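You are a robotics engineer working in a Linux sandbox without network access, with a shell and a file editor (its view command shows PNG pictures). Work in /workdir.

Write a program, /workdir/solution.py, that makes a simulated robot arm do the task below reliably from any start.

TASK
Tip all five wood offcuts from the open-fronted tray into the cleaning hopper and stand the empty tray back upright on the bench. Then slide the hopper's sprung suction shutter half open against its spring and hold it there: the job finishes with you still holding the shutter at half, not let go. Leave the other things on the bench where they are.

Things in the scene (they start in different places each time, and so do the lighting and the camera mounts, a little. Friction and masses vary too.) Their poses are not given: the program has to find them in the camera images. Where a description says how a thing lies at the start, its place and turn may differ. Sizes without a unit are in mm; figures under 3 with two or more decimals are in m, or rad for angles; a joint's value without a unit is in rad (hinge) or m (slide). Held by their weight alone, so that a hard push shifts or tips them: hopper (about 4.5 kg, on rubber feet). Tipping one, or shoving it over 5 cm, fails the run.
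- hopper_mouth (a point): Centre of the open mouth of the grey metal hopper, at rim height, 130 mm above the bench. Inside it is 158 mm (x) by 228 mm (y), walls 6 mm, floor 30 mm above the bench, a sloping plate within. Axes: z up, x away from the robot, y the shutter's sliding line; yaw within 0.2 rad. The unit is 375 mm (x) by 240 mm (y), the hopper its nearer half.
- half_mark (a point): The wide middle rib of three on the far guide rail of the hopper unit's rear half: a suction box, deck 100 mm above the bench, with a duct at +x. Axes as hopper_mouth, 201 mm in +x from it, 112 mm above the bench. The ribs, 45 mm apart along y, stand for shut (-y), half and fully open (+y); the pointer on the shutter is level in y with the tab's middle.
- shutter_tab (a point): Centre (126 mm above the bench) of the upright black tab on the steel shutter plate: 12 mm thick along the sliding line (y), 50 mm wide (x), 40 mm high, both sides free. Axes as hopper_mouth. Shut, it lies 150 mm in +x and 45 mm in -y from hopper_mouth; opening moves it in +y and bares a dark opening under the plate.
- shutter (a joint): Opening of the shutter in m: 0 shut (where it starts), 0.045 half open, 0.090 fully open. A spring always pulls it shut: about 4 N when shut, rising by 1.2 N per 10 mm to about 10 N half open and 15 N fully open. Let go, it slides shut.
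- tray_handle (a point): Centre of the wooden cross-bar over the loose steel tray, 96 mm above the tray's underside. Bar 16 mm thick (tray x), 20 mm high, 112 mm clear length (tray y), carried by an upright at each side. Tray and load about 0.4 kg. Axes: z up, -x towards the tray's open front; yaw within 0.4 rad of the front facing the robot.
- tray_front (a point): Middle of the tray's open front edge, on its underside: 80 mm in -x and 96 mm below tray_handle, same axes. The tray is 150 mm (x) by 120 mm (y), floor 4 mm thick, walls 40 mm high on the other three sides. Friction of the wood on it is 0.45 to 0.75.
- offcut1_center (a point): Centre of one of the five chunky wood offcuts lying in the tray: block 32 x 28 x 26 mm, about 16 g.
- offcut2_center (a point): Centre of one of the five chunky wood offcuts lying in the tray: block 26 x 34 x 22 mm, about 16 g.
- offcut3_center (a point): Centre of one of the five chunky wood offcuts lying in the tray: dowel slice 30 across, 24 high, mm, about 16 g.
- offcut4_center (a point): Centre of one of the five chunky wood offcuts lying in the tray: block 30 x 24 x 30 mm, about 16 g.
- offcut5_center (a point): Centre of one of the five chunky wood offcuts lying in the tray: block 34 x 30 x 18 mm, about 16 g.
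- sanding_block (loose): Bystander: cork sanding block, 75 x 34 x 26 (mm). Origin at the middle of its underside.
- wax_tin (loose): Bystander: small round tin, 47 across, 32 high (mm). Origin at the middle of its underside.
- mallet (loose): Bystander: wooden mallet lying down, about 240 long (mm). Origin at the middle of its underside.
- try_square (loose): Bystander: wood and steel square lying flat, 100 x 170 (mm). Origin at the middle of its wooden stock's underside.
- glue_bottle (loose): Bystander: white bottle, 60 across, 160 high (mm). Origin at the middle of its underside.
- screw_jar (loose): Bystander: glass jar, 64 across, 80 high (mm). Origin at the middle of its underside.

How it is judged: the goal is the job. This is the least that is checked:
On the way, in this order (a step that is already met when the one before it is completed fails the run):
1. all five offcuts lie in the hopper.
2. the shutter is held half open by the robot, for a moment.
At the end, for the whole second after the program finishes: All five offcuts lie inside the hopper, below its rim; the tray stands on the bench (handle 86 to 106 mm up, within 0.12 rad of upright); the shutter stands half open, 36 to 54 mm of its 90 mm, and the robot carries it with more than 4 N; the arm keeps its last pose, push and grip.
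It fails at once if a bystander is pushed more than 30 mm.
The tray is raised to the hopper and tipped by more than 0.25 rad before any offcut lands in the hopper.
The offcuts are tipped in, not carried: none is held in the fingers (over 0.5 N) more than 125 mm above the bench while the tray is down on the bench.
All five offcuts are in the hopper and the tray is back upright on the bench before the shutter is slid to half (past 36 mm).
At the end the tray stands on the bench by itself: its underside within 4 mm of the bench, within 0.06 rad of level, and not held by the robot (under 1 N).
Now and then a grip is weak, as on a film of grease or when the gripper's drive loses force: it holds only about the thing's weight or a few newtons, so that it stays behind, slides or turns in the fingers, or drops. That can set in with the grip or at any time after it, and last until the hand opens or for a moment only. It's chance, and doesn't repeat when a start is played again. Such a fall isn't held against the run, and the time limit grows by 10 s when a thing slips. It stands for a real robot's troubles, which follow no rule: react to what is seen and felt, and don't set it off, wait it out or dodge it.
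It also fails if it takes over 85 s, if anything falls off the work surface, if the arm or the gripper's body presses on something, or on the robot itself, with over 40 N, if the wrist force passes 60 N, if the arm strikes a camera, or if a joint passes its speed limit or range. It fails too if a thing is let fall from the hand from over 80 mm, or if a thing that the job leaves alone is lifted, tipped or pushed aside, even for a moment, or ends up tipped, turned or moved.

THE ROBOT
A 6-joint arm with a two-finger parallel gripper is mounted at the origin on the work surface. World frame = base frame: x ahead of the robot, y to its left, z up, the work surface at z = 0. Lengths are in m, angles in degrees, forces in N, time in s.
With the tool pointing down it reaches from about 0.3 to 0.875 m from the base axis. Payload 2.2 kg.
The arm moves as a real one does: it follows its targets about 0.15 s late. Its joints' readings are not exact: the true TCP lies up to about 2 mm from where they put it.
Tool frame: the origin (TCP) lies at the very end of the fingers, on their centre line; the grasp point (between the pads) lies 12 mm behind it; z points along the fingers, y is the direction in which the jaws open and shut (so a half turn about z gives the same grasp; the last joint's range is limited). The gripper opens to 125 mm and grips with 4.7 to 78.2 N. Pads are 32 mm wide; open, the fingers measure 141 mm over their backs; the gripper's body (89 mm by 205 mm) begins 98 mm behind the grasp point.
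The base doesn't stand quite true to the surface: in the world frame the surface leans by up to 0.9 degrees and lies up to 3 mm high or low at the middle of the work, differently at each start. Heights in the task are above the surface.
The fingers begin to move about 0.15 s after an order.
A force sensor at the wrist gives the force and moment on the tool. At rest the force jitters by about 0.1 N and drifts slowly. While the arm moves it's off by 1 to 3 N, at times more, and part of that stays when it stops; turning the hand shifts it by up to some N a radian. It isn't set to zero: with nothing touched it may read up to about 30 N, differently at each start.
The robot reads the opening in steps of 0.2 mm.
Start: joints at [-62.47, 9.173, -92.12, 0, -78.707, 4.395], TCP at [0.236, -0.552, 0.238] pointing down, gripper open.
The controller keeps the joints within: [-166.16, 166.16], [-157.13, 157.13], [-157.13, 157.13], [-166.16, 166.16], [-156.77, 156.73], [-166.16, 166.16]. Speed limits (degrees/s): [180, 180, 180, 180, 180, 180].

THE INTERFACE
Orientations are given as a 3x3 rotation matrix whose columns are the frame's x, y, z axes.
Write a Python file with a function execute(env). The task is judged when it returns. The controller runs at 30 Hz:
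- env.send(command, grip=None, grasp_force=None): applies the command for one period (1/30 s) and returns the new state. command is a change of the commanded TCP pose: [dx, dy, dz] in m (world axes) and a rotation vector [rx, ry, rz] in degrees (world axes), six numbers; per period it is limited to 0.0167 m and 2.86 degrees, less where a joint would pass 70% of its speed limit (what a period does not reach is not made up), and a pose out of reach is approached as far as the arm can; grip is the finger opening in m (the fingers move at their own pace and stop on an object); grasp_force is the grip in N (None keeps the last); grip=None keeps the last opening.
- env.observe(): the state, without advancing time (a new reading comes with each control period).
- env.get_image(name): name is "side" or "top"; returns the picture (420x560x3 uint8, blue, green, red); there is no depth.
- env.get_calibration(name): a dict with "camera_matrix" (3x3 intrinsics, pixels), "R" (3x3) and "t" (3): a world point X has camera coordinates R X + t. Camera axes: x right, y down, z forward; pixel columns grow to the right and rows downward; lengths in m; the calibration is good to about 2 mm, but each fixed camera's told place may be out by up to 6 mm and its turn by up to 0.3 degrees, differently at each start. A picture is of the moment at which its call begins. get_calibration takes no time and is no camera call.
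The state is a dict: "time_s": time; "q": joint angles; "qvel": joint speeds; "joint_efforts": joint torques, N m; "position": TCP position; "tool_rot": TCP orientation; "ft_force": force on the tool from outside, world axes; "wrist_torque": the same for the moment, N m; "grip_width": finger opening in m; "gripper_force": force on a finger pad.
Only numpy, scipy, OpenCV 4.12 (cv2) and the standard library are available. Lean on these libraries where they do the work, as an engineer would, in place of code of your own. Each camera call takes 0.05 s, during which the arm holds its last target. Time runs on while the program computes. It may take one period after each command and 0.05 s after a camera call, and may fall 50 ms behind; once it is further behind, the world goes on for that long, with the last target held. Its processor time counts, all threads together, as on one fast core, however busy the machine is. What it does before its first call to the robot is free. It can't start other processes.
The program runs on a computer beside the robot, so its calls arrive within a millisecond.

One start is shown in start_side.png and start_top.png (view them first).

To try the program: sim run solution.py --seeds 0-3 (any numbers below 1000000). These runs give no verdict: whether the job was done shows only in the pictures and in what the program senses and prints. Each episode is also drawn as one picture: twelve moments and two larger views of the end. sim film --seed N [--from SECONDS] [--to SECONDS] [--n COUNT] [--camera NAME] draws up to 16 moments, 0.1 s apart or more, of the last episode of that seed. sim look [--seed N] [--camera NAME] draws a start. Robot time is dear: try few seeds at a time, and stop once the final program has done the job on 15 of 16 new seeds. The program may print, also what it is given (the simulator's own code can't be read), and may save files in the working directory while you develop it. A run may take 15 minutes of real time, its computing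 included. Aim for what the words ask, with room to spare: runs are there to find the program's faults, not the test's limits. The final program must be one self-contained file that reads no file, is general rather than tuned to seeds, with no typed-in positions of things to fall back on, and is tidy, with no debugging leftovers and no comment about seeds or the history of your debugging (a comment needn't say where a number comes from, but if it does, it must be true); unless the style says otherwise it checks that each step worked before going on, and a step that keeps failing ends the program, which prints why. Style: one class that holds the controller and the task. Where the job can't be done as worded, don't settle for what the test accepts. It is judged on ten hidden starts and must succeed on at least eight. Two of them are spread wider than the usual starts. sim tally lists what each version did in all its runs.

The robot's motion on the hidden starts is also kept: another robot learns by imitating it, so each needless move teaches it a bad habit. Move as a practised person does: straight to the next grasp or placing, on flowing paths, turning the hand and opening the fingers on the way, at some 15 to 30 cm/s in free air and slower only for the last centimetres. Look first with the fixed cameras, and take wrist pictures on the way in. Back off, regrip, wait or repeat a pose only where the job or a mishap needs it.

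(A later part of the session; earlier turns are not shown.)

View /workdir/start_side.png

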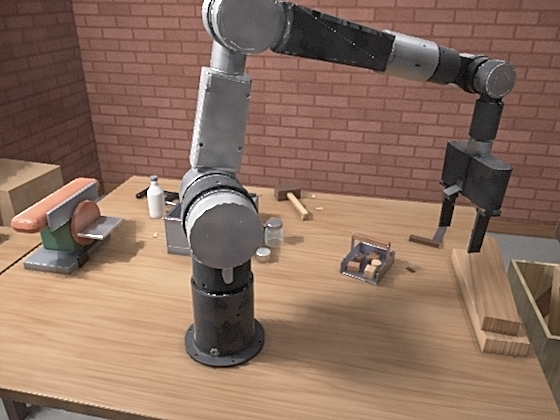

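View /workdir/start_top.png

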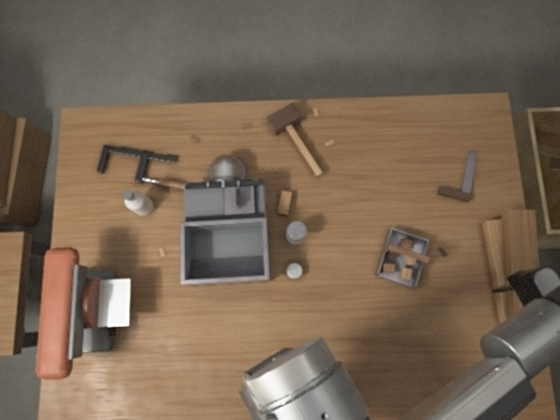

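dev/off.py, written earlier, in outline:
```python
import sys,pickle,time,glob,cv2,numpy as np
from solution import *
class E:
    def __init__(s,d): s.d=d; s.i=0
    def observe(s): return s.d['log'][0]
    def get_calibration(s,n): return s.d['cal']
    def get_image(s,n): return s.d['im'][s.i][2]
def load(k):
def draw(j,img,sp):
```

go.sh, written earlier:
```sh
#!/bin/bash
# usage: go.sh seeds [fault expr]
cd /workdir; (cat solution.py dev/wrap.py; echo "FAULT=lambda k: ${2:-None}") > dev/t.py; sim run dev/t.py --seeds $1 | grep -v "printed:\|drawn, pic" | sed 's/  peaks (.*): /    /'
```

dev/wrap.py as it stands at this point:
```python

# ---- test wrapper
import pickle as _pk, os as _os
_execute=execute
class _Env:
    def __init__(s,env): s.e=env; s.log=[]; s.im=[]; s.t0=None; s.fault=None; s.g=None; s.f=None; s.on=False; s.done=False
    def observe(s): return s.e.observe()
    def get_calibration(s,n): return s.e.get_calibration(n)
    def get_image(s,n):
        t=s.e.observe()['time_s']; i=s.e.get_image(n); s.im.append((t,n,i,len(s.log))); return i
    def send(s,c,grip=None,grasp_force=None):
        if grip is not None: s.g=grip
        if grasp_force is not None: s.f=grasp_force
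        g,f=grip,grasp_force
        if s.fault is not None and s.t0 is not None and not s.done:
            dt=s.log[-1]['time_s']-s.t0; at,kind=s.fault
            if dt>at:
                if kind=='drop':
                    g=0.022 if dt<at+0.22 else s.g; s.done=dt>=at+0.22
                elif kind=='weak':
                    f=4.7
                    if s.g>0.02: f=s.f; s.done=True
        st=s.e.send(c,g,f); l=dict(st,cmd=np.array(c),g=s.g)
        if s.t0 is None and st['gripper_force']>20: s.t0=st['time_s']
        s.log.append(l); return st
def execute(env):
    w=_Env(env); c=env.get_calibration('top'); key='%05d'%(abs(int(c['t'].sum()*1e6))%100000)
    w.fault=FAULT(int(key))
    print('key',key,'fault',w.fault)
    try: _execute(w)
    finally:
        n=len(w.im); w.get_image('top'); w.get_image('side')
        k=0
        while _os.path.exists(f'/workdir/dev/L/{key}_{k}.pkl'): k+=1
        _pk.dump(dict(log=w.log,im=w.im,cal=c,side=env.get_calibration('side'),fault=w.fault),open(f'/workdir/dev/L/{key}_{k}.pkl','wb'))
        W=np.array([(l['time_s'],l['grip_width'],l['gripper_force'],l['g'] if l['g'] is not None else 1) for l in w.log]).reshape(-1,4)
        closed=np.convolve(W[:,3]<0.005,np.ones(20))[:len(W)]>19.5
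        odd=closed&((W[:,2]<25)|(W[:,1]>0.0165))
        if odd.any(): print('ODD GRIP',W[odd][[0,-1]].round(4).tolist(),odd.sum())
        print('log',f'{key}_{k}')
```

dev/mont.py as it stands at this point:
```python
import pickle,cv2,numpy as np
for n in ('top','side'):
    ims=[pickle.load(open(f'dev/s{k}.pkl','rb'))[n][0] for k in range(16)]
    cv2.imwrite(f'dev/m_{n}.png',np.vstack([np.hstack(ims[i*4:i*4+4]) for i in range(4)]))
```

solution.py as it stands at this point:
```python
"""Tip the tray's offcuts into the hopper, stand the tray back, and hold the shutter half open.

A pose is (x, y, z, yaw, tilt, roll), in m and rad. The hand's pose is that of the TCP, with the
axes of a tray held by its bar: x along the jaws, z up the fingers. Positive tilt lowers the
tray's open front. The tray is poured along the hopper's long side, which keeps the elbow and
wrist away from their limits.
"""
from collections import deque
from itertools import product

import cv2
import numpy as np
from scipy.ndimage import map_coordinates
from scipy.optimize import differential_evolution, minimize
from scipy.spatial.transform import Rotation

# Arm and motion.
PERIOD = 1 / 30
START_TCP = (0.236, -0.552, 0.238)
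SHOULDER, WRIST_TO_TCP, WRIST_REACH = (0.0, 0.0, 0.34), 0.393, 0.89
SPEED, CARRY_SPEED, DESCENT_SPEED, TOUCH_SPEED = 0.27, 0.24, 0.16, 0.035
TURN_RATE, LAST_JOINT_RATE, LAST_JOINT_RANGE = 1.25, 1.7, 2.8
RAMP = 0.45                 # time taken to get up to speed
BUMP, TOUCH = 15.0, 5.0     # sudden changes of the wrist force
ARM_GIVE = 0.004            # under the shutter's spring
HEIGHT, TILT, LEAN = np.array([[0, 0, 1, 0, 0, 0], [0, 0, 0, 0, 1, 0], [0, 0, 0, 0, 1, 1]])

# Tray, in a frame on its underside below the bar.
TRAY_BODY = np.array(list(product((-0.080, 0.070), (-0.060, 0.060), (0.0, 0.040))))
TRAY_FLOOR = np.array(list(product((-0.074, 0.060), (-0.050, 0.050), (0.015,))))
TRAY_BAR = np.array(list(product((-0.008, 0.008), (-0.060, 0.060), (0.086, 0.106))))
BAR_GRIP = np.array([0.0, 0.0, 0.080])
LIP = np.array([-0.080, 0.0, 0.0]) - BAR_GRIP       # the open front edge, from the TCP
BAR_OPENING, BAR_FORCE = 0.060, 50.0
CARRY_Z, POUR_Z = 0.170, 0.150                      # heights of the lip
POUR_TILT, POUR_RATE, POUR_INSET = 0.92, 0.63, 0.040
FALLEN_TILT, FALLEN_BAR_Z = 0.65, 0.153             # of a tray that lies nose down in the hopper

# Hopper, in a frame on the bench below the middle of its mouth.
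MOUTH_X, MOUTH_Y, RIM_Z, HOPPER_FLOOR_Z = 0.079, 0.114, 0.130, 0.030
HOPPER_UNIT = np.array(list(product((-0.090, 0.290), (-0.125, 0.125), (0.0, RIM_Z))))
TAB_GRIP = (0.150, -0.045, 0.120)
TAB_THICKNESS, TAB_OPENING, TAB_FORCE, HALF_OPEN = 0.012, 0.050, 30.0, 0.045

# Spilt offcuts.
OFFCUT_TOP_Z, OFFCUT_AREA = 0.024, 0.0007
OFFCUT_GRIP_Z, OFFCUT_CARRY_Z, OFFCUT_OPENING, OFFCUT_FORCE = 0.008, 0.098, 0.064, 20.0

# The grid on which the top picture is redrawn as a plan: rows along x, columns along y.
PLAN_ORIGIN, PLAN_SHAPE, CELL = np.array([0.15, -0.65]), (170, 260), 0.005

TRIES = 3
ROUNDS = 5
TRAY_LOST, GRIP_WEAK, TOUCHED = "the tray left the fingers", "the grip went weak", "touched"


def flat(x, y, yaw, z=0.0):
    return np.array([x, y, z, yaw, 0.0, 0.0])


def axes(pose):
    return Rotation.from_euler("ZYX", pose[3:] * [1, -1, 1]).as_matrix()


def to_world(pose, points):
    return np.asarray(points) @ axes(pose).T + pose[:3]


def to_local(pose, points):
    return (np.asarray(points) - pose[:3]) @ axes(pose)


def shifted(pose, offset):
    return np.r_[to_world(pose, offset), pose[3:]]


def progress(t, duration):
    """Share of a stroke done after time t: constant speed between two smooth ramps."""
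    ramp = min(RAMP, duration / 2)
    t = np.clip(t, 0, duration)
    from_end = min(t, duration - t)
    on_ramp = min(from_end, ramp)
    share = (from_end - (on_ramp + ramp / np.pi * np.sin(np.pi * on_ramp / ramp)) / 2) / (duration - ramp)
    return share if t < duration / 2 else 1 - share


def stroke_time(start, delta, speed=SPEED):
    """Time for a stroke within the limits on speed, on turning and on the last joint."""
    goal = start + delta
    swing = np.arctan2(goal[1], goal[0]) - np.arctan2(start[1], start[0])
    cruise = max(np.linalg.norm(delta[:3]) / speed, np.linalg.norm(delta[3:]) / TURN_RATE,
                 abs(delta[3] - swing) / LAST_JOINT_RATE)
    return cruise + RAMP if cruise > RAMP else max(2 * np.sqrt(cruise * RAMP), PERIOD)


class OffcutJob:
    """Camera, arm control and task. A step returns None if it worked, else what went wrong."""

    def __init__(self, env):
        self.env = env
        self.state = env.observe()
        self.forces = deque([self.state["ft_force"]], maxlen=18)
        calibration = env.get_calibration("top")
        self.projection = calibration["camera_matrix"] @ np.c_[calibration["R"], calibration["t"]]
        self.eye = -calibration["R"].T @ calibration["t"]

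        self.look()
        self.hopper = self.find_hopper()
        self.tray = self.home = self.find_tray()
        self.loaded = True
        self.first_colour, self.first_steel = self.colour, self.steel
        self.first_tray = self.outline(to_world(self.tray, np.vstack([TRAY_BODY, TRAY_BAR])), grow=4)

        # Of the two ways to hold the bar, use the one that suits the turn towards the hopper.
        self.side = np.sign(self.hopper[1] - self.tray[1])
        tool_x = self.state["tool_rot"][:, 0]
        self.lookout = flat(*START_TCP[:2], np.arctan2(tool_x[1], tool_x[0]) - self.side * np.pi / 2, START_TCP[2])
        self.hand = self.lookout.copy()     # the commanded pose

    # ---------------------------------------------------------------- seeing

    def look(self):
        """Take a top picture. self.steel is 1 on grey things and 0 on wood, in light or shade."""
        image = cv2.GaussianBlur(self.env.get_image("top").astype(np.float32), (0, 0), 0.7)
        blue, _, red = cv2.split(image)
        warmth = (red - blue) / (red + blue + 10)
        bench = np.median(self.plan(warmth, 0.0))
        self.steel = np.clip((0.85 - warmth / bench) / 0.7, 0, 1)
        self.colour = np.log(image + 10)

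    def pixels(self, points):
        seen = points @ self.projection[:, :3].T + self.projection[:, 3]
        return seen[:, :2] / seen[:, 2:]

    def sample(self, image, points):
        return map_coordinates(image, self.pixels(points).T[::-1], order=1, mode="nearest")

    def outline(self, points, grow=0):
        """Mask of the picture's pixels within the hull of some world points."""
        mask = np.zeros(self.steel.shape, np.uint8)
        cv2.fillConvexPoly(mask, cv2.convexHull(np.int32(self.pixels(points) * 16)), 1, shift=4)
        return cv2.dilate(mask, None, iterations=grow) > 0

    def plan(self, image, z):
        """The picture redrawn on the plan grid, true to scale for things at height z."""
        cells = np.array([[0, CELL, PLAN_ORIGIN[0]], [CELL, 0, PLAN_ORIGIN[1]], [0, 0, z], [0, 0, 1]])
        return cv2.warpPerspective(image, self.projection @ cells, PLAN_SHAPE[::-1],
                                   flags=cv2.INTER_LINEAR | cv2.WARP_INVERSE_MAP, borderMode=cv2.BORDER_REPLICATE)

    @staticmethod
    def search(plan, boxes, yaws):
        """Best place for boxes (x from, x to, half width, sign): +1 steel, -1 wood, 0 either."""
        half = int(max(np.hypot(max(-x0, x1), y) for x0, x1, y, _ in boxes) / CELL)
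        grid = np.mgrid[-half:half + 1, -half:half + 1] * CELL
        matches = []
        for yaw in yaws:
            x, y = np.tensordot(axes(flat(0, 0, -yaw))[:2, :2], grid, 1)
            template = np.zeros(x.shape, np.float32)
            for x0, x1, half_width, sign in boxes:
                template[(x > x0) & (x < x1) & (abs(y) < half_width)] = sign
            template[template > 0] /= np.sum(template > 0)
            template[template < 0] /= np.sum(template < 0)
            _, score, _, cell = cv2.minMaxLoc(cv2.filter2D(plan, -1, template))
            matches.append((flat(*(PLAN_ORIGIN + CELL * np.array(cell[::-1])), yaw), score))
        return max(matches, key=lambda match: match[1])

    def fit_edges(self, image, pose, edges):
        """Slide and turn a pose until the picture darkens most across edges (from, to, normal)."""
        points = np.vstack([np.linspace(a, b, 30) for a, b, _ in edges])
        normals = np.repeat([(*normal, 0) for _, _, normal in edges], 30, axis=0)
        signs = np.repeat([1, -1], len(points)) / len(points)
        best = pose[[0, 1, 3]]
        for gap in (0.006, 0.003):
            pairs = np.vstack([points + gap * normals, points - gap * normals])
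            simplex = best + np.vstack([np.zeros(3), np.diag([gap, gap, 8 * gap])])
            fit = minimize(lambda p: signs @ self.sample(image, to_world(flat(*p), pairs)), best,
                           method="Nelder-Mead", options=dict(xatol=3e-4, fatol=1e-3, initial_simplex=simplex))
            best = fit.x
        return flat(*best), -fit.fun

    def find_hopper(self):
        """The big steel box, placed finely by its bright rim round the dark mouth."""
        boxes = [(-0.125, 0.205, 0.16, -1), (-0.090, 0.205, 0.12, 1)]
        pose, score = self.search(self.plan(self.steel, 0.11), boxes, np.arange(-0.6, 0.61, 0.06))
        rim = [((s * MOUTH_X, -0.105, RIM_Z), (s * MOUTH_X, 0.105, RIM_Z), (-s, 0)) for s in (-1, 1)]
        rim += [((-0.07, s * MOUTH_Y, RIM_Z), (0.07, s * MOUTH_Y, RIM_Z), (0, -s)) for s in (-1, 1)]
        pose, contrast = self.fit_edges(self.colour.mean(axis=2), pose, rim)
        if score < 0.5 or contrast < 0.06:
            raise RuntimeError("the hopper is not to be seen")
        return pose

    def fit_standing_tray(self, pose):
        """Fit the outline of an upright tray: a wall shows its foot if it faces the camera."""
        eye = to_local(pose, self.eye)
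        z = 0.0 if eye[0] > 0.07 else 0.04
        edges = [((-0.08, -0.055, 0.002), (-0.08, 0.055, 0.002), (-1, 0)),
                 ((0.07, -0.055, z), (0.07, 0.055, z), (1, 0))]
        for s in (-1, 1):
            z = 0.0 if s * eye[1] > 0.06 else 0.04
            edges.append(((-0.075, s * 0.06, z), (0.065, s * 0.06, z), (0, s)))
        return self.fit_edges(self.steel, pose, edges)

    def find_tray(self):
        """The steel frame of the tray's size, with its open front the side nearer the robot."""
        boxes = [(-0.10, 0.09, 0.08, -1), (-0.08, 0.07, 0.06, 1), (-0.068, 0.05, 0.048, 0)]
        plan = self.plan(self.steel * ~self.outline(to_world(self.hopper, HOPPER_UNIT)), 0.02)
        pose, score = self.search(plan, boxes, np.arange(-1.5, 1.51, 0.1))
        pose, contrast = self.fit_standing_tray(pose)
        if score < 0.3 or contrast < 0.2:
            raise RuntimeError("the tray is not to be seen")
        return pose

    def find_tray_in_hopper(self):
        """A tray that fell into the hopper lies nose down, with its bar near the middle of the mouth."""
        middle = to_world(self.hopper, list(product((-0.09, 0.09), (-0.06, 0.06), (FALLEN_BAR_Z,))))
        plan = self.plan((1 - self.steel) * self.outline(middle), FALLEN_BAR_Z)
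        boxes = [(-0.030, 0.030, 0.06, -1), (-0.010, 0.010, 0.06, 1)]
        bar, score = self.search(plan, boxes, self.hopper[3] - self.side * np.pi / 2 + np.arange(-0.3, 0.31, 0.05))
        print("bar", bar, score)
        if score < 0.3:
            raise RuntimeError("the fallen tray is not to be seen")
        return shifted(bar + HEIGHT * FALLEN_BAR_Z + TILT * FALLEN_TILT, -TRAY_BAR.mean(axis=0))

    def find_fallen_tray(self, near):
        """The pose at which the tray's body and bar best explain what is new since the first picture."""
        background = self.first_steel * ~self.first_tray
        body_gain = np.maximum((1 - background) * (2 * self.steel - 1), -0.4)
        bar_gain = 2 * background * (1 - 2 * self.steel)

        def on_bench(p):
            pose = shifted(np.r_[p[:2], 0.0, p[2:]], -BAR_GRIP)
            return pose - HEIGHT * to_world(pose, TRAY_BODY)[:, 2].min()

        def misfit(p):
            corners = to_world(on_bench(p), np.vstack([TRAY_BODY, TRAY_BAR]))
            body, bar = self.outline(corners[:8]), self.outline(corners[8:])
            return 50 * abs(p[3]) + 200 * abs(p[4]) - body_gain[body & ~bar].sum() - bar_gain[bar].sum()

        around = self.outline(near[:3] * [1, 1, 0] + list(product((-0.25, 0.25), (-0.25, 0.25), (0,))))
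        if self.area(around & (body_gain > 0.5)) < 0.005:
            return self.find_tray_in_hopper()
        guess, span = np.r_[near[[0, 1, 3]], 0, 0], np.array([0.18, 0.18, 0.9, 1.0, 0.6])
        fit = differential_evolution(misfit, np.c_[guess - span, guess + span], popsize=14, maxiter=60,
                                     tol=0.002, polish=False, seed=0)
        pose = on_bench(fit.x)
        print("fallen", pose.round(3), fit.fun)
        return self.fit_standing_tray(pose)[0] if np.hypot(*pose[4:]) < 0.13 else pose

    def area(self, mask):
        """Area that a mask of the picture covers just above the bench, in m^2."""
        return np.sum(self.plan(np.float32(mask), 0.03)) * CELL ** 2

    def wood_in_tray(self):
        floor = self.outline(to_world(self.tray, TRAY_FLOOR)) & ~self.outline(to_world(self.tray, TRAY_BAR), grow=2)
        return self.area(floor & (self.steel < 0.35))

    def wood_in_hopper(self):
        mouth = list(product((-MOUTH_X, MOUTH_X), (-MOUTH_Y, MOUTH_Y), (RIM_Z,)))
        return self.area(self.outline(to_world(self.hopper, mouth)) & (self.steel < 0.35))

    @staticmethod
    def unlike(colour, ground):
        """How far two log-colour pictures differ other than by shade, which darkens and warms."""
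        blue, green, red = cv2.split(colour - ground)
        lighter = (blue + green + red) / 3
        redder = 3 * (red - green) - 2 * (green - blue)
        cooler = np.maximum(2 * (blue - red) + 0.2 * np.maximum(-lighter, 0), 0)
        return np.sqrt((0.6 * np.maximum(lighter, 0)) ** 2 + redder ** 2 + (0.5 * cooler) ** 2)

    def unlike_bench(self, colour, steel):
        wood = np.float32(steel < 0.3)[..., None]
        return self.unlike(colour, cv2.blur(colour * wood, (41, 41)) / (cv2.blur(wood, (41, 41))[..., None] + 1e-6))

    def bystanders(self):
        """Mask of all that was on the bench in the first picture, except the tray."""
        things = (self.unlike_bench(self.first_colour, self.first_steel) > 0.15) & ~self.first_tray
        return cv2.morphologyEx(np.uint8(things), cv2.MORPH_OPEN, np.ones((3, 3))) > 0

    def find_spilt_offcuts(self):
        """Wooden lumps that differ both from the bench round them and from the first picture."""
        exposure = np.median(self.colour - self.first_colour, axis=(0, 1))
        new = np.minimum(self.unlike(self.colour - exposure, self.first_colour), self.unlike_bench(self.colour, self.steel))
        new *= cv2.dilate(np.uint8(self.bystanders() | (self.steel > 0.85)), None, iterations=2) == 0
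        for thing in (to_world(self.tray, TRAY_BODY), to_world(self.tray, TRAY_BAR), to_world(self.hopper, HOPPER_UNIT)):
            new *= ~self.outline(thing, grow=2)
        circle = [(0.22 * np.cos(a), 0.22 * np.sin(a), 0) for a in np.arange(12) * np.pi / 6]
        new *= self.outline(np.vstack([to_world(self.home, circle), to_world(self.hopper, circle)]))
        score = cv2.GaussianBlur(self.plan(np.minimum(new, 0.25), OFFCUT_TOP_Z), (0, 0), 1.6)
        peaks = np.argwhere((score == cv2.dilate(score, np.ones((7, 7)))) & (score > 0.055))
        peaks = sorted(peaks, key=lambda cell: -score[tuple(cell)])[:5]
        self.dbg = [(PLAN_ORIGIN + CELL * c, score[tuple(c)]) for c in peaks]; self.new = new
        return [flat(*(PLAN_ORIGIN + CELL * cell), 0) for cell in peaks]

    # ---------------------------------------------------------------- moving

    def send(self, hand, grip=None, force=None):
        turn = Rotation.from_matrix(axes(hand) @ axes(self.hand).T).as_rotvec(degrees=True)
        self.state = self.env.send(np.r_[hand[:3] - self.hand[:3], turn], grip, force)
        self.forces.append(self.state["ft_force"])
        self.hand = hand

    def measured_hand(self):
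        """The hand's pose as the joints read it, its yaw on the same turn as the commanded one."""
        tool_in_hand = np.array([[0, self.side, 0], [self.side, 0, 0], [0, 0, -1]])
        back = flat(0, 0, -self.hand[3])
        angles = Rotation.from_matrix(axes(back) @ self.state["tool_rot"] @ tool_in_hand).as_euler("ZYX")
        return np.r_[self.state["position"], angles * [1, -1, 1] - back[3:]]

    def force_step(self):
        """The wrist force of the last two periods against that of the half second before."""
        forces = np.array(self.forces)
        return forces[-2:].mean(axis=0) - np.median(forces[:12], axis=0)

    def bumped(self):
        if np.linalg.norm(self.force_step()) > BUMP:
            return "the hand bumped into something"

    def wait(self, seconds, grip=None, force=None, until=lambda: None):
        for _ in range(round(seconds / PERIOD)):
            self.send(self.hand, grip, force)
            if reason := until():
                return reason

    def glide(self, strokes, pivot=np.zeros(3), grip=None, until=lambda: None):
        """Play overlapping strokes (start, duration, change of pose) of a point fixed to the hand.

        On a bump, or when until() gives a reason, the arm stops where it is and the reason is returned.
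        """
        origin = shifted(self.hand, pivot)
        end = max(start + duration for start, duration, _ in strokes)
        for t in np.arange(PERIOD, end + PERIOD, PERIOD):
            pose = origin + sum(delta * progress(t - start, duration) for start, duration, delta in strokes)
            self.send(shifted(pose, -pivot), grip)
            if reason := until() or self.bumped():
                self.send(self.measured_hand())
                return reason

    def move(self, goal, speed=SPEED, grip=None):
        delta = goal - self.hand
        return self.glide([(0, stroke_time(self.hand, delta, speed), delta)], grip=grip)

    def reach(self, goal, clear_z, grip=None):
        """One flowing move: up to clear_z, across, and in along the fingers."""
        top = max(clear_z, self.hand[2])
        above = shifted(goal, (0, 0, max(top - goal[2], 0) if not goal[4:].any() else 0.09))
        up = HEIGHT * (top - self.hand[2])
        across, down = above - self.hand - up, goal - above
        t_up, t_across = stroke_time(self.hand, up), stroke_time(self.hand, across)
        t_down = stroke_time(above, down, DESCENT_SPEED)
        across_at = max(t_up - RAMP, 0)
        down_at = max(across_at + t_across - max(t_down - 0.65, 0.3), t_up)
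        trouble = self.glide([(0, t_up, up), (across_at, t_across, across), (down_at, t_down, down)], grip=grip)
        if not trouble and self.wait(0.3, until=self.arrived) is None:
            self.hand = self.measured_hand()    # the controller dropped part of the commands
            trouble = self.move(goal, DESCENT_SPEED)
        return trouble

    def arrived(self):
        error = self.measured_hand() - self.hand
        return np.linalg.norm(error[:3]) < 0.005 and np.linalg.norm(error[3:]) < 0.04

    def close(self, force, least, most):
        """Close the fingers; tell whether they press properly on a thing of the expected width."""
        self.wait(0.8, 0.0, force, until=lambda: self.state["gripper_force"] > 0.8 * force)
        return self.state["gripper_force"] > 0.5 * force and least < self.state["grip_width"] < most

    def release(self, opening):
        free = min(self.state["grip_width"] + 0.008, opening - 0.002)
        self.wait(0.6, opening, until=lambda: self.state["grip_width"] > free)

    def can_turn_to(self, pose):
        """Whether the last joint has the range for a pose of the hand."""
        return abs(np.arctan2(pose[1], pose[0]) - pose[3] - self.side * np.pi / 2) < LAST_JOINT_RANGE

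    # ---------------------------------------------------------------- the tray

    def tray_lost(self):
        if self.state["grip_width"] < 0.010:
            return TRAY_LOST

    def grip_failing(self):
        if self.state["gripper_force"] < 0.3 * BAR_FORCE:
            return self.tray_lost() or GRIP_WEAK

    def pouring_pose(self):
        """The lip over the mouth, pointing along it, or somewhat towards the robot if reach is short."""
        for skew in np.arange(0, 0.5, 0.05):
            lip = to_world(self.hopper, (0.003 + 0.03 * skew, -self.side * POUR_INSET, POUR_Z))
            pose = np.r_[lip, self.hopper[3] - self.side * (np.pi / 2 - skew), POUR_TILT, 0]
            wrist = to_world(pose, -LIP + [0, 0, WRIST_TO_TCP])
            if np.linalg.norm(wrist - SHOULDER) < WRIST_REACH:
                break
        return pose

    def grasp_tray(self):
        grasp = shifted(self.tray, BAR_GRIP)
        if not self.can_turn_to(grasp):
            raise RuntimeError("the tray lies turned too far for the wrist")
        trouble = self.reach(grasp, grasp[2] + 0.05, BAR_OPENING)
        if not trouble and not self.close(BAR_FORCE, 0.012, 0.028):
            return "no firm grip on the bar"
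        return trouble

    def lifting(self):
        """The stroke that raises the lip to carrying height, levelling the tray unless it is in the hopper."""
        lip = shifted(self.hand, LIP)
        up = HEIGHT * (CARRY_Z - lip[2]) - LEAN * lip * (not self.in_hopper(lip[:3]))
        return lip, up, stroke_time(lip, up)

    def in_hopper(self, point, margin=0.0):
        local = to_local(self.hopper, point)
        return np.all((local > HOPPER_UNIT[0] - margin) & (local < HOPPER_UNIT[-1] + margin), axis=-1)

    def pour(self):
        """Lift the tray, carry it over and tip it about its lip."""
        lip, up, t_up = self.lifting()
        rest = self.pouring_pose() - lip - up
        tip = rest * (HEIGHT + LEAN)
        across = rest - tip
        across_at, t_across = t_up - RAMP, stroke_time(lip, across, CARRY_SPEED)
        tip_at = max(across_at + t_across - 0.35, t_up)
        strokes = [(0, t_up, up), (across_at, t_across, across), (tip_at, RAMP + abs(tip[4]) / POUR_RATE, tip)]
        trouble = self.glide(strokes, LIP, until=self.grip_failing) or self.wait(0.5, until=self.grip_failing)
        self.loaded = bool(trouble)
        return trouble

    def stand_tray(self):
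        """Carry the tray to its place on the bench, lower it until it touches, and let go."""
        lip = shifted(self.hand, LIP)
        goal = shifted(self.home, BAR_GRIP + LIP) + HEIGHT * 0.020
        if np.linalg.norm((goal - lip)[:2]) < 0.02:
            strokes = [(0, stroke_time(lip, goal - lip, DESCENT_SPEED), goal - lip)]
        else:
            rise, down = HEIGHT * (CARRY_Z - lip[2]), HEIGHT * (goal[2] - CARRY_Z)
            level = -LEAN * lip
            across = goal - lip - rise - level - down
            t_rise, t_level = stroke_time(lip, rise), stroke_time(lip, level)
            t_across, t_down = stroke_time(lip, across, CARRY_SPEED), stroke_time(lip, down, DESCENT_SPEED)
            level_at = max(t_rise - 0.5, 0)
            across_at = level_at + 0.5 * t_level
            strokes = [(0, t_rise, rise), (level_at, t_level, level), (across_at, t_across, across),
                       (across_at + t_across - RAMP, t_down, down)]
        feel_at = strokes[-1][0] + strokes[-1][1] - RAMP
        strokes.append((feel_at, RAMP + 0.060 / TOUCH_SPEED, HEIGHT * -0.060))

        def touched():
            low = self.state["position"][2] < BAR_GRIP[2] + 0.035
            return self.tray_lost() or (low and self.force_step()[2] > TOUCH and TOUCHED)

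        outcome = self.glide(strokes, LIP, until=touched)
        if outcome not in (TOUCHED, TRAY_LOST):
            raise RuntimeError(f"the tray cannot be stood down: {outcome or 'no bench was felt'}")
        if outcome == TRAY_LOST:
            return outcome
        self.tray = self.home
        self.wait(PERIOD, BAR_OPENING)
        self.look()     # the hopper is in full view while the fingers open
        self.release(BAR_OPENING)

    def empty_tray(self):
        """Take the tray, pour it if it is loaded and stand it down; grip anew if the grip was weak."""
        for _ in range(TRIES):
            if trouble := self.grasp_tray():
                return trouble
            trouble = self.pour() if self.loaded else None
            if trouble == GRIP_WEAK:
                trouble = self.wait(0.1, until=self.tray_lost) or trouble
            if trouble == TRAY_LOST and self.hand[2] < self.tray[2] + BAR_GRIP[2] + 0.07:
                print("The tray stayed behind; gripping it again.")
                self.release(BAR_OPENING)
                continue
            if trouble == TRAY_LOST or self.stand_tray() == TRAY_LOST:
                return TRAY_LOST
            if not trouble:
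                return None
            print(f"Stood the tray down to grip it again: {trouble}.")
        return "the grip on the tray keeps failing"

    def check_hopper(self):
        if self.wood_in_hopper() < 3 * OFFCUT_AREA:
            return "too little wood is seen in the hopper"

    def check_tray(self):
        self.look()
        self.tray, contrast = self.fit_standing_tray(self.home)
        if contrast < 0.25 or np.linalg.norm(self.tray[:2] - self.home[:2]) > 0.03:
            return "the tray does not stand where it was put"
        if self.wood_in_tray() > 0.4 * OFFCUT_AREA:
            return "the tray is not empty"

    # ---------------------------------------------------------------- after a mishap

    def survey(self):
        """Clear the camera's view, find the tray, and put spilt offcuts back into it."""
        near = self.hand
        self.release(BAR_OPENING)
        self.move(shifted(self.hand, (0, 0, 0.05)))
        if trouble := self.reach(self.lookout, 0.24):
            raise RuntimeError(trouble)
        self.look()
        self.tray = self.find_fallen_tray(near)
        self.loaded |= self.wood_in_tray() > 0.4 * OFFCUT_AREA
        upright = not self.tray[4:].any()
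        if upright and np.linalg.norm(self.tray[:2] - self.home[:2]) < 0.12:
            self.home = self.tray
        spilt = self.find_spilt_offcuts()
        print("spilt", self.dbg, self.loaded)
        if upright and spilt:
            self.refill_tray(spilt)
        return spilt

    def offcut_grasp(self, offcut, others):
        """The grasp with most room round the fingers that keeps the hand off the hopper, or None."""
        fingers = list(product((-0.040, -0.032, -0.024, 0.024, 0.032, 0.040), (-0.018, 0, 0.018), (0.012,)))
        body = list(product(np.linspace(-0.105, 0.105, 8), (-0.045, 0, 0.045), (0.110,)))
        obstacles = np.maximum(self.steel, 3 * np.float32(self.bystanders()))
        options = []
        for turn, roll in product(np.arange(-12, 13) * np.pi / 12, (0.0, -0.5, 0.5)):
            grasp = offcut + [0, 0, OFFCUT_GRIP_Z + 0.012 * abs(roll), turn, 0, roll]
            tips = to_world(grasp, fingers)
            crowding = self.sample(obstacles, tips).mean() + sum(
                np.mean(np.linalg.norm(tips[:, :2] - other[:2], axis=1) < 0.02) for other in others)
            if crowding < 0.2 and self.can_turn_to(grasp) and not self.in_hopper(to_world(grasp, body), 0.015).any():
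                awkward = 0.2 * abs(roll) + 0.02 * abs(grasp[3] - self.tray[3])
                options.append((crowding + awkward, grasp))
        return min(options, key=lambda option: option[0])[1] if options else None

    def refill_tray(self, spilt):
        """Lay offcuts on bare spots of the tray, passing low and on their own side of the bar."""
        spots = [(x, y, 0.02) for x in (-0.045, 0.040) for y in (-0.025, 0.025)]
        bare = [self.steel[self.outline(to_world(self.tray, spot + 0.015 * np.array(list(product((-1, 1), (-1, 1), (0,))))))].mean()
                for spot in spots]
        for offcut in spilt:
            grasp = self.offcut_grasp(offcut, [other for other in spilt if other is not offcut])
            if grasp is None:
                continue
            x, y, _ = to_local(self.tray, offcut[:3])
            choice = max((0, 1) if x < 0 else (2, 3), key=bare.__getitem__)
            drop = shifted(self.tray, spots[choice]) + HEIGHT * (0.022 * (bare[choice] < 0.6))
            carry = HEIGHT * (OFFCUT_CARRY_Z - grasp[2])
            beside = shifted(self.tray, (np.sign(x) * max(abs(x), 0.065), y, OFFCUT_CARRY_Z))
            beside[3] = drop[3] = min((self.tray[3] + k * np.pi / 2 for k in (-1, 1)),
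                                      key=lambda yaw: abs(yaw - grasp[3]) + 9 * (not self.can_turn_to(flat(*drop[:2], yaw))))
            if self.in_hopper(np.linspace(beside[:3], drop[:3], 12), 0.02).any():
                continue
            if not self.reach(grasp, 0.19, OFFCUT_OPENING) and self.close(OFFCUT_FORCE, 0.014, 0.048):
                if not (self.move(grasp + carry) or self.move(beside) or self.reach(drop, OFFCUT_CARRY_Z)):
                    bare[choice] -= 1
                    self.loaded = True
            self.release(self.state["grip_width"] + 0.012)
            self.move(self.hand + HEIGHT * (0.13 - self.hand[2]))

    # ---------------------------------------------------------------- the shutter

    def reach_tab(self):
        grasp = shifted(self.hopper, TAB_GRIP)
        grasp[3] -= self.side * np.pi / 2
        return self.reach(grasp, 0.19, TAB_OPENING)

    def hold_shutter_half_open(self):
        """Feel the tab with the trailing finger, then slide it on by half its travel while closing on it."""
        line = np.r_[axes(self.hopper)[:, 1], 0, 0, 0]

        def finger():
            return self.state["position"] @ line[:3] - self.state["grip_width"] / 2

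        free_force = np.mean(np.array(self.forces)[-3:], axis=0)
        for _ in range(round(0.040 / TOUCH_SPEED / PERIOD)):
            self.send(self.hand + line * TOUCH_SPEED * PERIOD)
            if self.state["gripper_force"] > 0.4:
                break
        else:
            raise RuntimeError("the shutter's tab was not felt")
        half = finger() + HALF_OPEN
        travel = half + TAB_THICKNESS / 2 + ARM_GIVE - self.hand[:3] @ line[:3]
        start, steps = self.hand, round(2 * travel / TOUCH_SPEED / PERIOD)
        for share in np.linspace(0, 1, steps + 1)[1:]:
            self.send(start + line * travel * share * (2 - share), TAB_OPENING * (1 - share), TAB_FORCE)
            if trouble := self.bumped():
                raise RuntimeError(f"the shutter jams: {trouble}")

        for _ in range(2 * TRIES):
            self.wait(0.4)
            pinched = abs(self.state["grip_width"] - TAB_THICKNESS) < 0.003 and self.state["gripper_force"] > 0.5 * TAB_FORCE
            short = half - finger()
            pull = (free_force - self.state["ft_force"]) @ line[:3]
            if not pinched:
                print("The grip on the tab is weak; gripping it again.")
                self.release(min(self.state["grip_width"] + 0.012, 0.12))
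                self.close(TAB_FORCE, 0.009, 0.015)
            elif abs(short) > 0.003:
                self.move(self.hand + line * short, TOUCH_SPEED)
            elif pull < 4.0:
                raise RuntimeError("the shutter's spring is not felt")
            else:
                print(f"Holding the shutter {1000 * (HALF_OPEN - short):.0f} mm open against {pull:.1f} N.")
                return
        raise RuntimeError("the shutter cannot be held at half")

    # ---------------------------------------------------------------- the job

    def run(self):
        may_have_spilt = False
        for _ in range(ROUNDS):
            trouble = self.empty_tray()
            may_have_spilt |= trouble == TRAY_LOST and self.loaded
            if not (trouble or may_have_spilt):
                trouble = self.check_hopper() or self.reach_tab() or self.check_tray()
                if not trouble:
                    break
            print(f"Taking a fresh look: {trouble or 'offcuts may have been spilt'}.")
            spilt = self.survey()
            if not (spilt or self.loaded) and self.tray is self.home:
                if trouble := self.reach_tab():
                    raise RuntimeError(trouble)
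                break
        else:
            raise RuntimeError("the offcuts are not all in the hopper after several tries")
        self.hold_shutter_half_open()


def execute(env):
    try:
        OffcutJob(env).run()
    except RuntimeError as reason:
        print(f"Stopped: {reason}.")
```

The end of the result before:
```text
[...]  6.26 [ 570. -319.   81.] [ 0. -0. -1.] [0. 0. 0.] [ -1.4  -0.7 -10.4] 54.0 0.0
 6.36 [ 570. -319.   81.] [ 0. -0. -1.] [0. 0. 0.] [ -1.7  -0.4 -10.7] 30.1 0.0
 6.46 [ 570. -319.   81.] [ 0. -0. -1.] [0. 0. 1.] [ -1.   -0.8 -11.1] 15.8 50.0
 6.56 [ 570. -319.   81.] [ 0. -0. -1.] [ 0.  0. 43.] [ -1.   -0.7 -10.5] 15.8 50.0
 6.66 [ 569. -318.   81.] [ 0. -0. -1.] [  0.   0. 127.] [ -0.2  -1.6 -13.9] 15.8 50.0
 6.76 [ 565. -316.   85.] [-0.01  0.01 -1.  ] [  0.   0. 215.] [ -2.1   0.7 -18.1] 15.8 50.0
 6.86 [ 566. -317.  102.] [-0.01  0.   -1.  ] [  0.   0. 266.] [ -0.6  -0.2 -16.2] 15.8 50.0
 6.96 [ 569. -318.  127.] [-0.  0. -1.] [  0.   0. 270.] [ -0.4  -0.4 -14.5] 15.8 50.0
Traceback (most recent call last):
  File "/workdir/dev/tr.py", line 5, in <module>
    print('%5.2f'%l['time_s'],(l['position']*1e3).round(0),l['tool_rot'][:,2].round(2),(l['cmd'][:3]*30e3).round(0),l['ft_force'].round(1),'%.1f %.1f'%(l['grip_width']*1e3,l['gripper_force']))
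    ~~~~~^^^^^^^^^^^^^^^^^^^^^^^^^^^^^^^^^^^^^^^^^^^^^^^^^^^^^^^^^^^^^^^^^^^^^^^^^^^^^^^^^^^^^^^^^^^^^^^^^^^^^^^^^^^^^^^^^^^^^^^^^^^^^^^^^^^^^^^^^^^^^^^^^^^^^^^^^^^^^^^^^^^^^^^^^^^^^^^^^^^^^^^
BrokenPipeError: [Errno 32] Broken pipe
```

```bash
cd /workdir; python3 - <<'E'
s=open('solution.py').read()
def rep(a,b,n=1):
    global s
    assert s.count(a)==n,(a,s.count(a)); s=s.replace(a,b)
def between(a,b,new):
    global s
    i=s.index(a); j=s.index(b,i); s=s[:i]+new+s[j:]
rep("SPEED, CARRY_SPEED, DESCENT_SPEED, TOUCH_SPEED = 0.27, 0.24, 0.16, 0.035","SPEED, CARRY_SPEED, DESCENT_SPEED, WARY_SPEED, TOUCH_SPEED = 0.27, 0.24, 0.16, 0.075, 0.035")
between("    def reach(self","    def arrived",'''    def reach(self, goal, clear_z, grip=None, wary=False):
        """One flowing move: up to clear_z, across, and in along the fingers, slowly if wary."""
        top = max(clear_z, self.hand[2])
        depth = (top - goal[2]) / axes(goal)[2, 2]
        above = shifted(goal, (0, 0, depth))
        up = HEIGHT * (top - self.hand[2])
        across, down = above - self.hand - up, goal - above
        t_up, t_across = stroke_time(self.hand, up), stroke_time(self.hand, across)
        t_down = stroke_time(above, down, WARY_SPEED if wary else DESCENT_SPEED)
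        overlap = 0.3 if wary else 0.3 + max(depth - 0.08, 0) / DESCENT_SPEED
        across_at = max(t_up - RAMP, 0)
        down_at = max(across_at + t_across - overlap, t_up)
        trouble = self.glide([(0, t_up, up), (across_at, t_across, across), (down_at, t_down, down)], grip=grip)
        if not trouble and not self.wait(0.3, until=self.arrived):
            self.hand = self.measured_hand()    # the controller cut some commands short
            trouble = self.move(goal, WARY_SPEED)
        return trouble

''')
between("    def close(self","    def release",'''    def close(self, force, least, most):
        """Grip a thing between least and most wide, anew if the grip is weak; tell whether it holds."""
        for _ in range(TRIES):
            self.wait(0.8, 0.0, force, until=lambda: self.state["gripper_force"] > 0.8 * force)
            if not least < self.state["grip_width"] < most:
                break
            if self.state["gripper_force"] > 0.5 * force:
                return True
            print("The grip is weak; gripping again.")
            self.release(self.state["grip_width"] + 0.020)
        return False

''')
between("        trouble = self.reach(grasp, grasp[2] + 0.05","    def in_hopper",'''        if trouble := self.reach(grasp, grasp[2] + 0.05, BAR_OPENING, wary=self.tray is not self.home):
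            return trouble
        if not self.close(BAR_FORCE, 0.012, 0.028):
            return "no firm grip on the bar"
        if np.linalg.norm(self.force_step()) > TOUCH:   # a wedged tray can't centre itself: yield to it
            self.send(self.measured_hand())
            self.wait(0.6)

''')
rep('''        lip, up, t_up = self.lifting()
''','''        lip = shifted(self.hand, LIP)
        up = HEIGHT * (CARRY_Z - lip[2])
        if not self.in_hopper(lip[:3]):
            up -= LEAN * lip
        t_up = stroke_time(lip, up)
''')
rep('''goal = shifted(self.home, BAR_GRIP + LIP) + HEIGHT * 0.020''','''goal = shifted(self.home, BAR_GRIP + LIP) + HEIGHT * 0.020''')
rep('''< 0.02:
            strokes = [(0, stroke_time(lip, goal''','''< 0.02:
            goal[2] = min(goal[2], lip[2])
            strokes = [(0, stroke_time(lip, goal''')
rep("feel_at = strokes[-1][0] + strokes[-1][1] - RAMP","feel_at = max(strokes[-1][0] + strokes[-1][1] - RAMP, 0)")
rep("BAR_GRIP[2] + 0.07:","BAR_GRIP[2] + 0.055:")
between("    def survey","    def offcut_grasp",'''    def survey(self):
        """Clear the camera's view and find the tray; return the offcuts seen lying on the bench."""
        self.release(max(BAR_OPENING, self.state["grip_width"]))
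        if trouble := self.reach(self.lookout, min(self.hand[2] + 0.12, 0.28)):
            raise RuntimeError(trouble)
        self.look()
        self.tray = self.find_fallen_tray(self.tray)
        if not self.tray[4:].any() and np.linalg.norm(self.tray[:2] - self.home[:2]) < 0.12:
            self.home = self.tray
        spilt = self.find_spilt_offcuts()
        print("spilt", self.dbg, self.loaded)
        return spilt

''')
rep('''        if self.state["grip_width"] < 0.010:
            return TRAY_LOST''','''        if self.state["grip_width"] < 0.010:
            return TRAY_LOST''')
rep('''            if trouble == TRAY_LOST or self.stand_tray() == TRAY_LOST:
                return TRAY_LOST''','''            if trouble == TRAY_LOST or self.stand_tray() == TRAY_LOST:
                self.tray = shifted(self.hand, -BAR_GRIP)
                return TRAY_LOST''')
between("    def refill_tray","    # ---------------------------------------------------------------- the shutter",'''    def refill_tray(self, spilt):
        """Lay offcuts on the barest spots of the tray, passing low and on their own side of the bar."""
        spots = [shifted(self.tray, (x, y, 0.030)) for x in (-0.042, 0.038) for y in (-0.018, 0.018)]
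        patch = list(product((-0.015, 0.015), (-0.015, 0.015), (-0.015,)))
        bare = [self.steel[self.outline(to_world(spot, patch))].mean() for spot in spots]
        for offcut in spilt:
            grasp = self.offcut_grasp(offcut, [other for other in spilt if other is not offcut])
            if grasp is None:
                continue
            x, y, _ = to_local(self.tray, offcut[:3])
            choice = max((0, 1) if x < 0 else (2, 3), key=bare.__getitem__)
            drop = spots[choice] + HEIGHT * 0.014 * (bare[choice] < 0.6)
            yaws = [yaw for yaw in drop[3] + np.array([-1, 1]) * np.pi / 2 if self.can_turn_to(flat(*drop[:2], yaw))]
            drop[3] = min(yaws, key=lambda yaw: abs(yaw - grasp[3]))
            beside = flat(*to_world(self.tray, (np.copysign(max(abs(x), 0.065), x), y, 0))[:2], drop[3], OFFCUT_CARRY_Z)
            if self.in_hopper(np.linspace(beside[:3], drop[:3], 12), 0.02).any():
                continue
            if not self.reach(grasp, 0.17, OFFCUT_OPENING, wary=True) and self.close(OFFCUT_FORCE, 0.014, 0.048):
                trouble = (self.move(grasp + HEIGHT * (OFFCUT_CARRY_Z - grasp[2])) or self.move(beside)
                           or self.reach(drop, OFFCUT_CARRY_Z, wary=True))
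                if not trouble and self.state["grip_width"] > 0.014:
                    bare[choice] -= 1
                    self.loaded = True
            self.release(self.state["grip_width"] + 0.012)
            self.move(self.hand + HEIGHT * (0.13 - self.hand[2]))

''')
between("        may_have_spilt = False","        self.hold_shutter_half_open()\n\n\n",'''        may_have_spilt = False
        for _ in range(ROUNDS):
            trouble = self.empty_tray() if self.loaded or self.tray is not self.home else None
            may_have_spilt |= trouble == TRAY_LOST and self.loaded
            if not (trouble or may_have_spilt):
                trouble = self.check_hopper() or self.reach_tab() or self.check_tray()
                if not trouble:
                    break
            print(f"Taking a fresh look: {trouble or 'offcuts may have been spilt'}.")
            spilt = self.survey()
            if self.tray is self.home:
                self.loaded |= self.wood_in_tray() > 0.4 * OFFCUT_AREA
                if spilt:
                    may_have_spilt = True
                    self.refill_tray(spilt)
                elif not self.loaded:
                    if trouble := self.check_hopper() or self.reach_tab():
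                        raise RuntimeError(trouble)
                    break
        else:
            raise RuntimeError("could not get all offcuts into the hopper and the tray back on the bench")
''')
between("        peaks = np.argwhere","        peaks = sorted",'''        beside_things = cv2.dilate(self.plan(np.float32(self.bystanders()), OFFCUT_TOP_Z), None, iterations=6)
        peaks = np.argwhere((score == cv2.dilate(score, np.ones((7, 7)))) & (score > 0.06 + 0.04 * beside_things))
''')
rep("ROUNDS = 5","ROUNDS = 4")
rep("< 3 * OFFCUT_AREA","< 2.5 * OFFCUT_AREA")
open('solution.py','w').write(s)

w=open('dev/wrap.py').read()
w=w.replace("""        st=s.e.send(c,g,f); l=""","""                elif kind=='slick':
                    z=s.log[-1]['position'][2]; s.z0=getattr(s,'z0',z); s.done=z>s.z0+0.026; g=s.g if s.done else 0.018
        if s.fault and s.fault[1]=='slick' and s.t0 is None and s.g==0: g=0.018
        st=s.e.send(c,g,f)
        if s.fault and s.fault[1]=='slick' and not s.done and s.g==0 and st['grip_width']<0.0185: st=dict(st,gripper_force=50.)
        l=""")
open('dev/wrap.py','w').write(w)
E
cat > dev/chk.py <<'E'
import sys; sys.path.insert(0,'dev')
from off import *
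for k in range(16):
    d=pickle.load(open(f'dev/s{k}.pkl','rb')); e=E(dict(log=[d['state']],cal=d['top_cal'],im=[(0,0,d['top'][0])])); j=OffcutJob(e)
    boxes = [(-0.10, 0.09, 0.08, -1), (-0.08, 0.07, 0.06, 1), (-0.068, 0.05, 0.048, 0)]
    plan=j.plan(j.steel * ~j.outline(to_world(j.hopper, HOPPER_UNIT)), 0.02); ys=np.arange(-1.5,1.51,.1)
    a=j.search(plan,boxes,ys)[1]; b=j.search(plan,boxes,ys[abs(ys-j.tray[3])>.7])[1]
    c=j.search(j.plan(j.steel*~j.first_tray* ~j.outline(to_world(j.hopper, HOPPER_UNIT)),.02),boxes,ys)[1]
    j.side=np.sign(j.hopper[1]-j.tray[1]); p=j.pouring_pose()
    print(k,j.tray[[0,1,3]].round(3),'rel %.2f'%(j.tray[3]-np.arctan2(j.tray[1],j.tray[0])),'best %.2f otheryaw %.2f elsewhere %.2f'%(a,b,c),'skew %.2f'%(p[3]-j.hopper[3]+j.side*np.pi/2))
E
python3 dev/chk.py
dev/go.sh 1,2,4-9 "{91110:(0,'slick'),82890:(1.5,'weak'),88806:(2.3,'drop'),57392:(3.0,'drop'),46709:(4.0,'weak'),99990:(1.4,'drop'),79368:(0.8,'drop'),25568:(14.5,'weak')}[k]" | grep -v ODD
```

```text
0 [ 0.575 -0.258  0.253] rel 0.67 best 0.62 otheryaw 0.42 elsewhere 0.38 skew 0.00
1 [ 0.57  -0.319 -0.86 ] rel -0.35 best 0.54 otheryaw 0.38 elsewhere 0.38 skew 0.00
2 [ 0.619  0.231 -0.43 ] rel -0.79 best 0.64 otheryaw 0.40 elsewhere 0.40 skew 0.00
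3 [ 0.603  0.136 -0.082] rel -0.30 best 0.58 otheryaw 0.39 elsewhere 0.39 skew 0.00
4 [ 0.516 -0.297 -0.099] rel 0.42 best 0.61 otheryaw 0.42 elsewhere 0.42 skew 0.00
5 [ 0.591  0.17  -0.388] rel -0.67 best 0.58 otheryaw 0.42 elsewhere 0.42 skew 0.00
6 [ 0.598 -0.195  0.018] rel 0.33 best 0.49 otheryaw 0.37 elsewhere 0.37 skew 0.00
7 [0.532 0.209 0.086] rel -0.29 best 0.58 otheryaw 0.42 elsewhere 0.43 skew 0.00
8 [ 0.555 -0.36  -0.082] rel 0.49 best 0.62 otheryaw 0.42 elsewhere 0.36 skew 0.00
9 [0.522 0.282 0.055] rel -0.44 best 0.58 otheryaw 0.37 elsewhere 0.37 skew 0.00
10 [ 0.518 -0.186  0.261] rel 0.61 best 0.62 otheryaw 0.38 elsewhere 0.41 skew 0.00
11 [ 0.441 -0.313 -0.453] rel 0.16 best 0.62 otheryaw 0.41 elsewhere 0.41 skew 0.00
12 [ 0.574  0.311 -0.34 ] rel -0.84 best 0.59 otheryaw 0.41 elsewhere 0.41 skew 0.00
13 [0.46  0.383 0.168] rel -0.53 best 0.56 otheryaw 0.39 elsewhere 0.37 skew 0.00
14 [0.653 0.151 0.313] rel 0.09 best 0.63 otheryaw 0.46 elsewhere 0.46 skew 0.00
15 [ 0.471 -0.329 -0.364] rel 0.25 best 0.59 otheryaw 0.39 elsewhere 0.39 skew 0.00
seed 1: ran (38.68 s, 1.88 s of it while the program computed)
    {'wrist_N': 12.44, 'joint_speed': 0.66}
    key 91110 fault (0, 'slick')
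    Taking a fresh look: the tray left the fingers.
    fallen [ 0.61   0.233  0.    -0.444 -0.004  0.001] -584.9774818607916
    spilt [] True
    Taking a fresh look: offcuts may have been spilt.
    fallen [ 0.605  0.235  0.001 -0.425  0.007  0.001] -1507.3026876898264
    spilt [] False
    Holding the shutter 43 mm open against 9.7 N.
    log 91110_3
seed 2: ran (27.44 s, 0.11 s of it while the program computed)
    {'wrist_N': 14.53, 'joint_speed': 0.44}
    key 82890 fault (1.5, 'weak')
    Stood the tray down to grip it again: the grip went weak.
    Holding the shutter 44 mm open against 10.4 N.
    log 82890_3
seed 4: ran (69.85 s, 3.75 s of it while the program computed)
    {'wrist_N': 19.8, 'joint_speed': 0.68}
    key 88806 fault (2.3, 'drop')
    Taking a fresh look: the tray left the fingers.
    fallen [ 0.437 -0.038  0.003 -1.696  0.013  0.038] -1092.3031736323464
    spilt [(array([ 0.325, -0.08 ]), np.float32(0.1420796)), (array([0.42, 0.08]), np.float32(0.12372578))] True
    Taking a fresh look: the tray left the fingers.
    fallen [ 0.435 -0.037  0.002 -1.698  0.021  0.006] -1099.7021420020144
    spilt [(array([ 0.33, -0.08]), np.float32(0.13412388)), (array([0.42, 0.08]), np.float32(0.111329354))] True
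    Taking a fresh look: offcuts may have been spilt.
    fallen [ 0.512 -0.296  0.001 -0.102  0.006 -0.005] -1525.9090320714151
    spilt [(array([ 0.33 , -0.075]), np.float32(0.14164656)), (array([0.41 , 0.065]), np.float32(0.104787976))] False
    Taking a fresh look: the hand bumped into something.
    fallen [ 0.512 -0.294  0.001 -0.099  0.005 -0.004] -1193.3734741185494
    spilt [(array([0.405, 0.085]), np.float32(0.10585186))] True
    Stopped: could not get all offcuts into the hopper and the tray back on the bench.
    log 88806_2
seed 5: ran (17.27 s, 0.14 s of it while the program computed)
    {'wrist_N': 41.35, 'joint_speed': 0.47}
    key 57392 fault (3.0, 'drop')
    Taking a fresh look: the tray left the fingers.
    bar [ 0.385      -0.255       0.          1.58605768  0.          0.        ] 0.5917220115661621
    spilt [] True
    Stopped: the tray cannot be stood down: the hand bumped into something.
    log 57392_3
seed 6: ran (30.01 s, 0.11 s of it while the program computed)
    {'wrist_N': 15.78, 'joint_speed': 0.65}
    key 46709 fault (4.0, 'weak')
    Stood the tray down to grip it again: the grip went weak.
    Holding the shutter 44 mm open against 9.9 N.
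    log 46709_3
seed 7: ran (24.34 s, 0.11 s of it while the program computed)
    {'wrist_N': 10.48, 'joint_speed': 0.6}
    key 99990 fault (1.4, 'drop')
    Stood the tray down to grip it again: the grip went weak.
    Holding the shutter 45 mm open against 10.5 N.
    log 99990_3
seed 8: stopped at 95.01 s: out of time (95.01 s, 3.7 s of it while the program computed)
    {'wrist_N': 17.7, 'joint_speed': 0.55}
    key 79368 fault (0.8, 'drop')
    Taking a fresh look: the tray left the fingers.
    fallen [ 0.536 -0.366  0.    -0.177 -0.002  0.003] -1159.0752332325417
    spilt [(array([ 0.37 , -0.475]), np.float32(0.16262159)), (array([ 0.35 , -0.395]), np.float32(0.11009246)), (array([ 0.615, -0.465]), np.float32(0.06170254))] True
    Stood the tray down to grip it again: the grip went weak.
    Taking a fresh look: offcuts may have been spilt.
    fallen [ 0.535 -0.366  0.001 -0.167 -0.006  0.005] -1563.1695661305573
    spilt [(array([ 0.35 , -0.395]), np.float32(0.103107646)), (array([ 0.615, -0.465]), np.float32(0.06377465))] False
    Taking a fresh look: offcuts may have been spilt.
    fallen [ 0.535 -0.366  0.    -0.162  0.001  0.004] -1570.4179383763733
    spilt [(array([ 0.615, -0.465]), np.float32(0.06509439))] False
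    Taking a fresh look: offcuts may have been spilt.
    fallen [ 0.534 -0.366  0.    -0.169 -0.003  0.003] -1571.809507868311
    spilt [(array([ 0.615, -0.465]), np.float32(0.0637751))] False
seed 9: ran (23.25 s, 0.1 s of it while the program computed)
    {'wrist_N': 15.78, 'joint_speed': 0.51}
    key 25568 fault (14.5, 'weak')
    Holding the shutter 45 mm open against 10.0 N.
    log 25568_3
8 run
```

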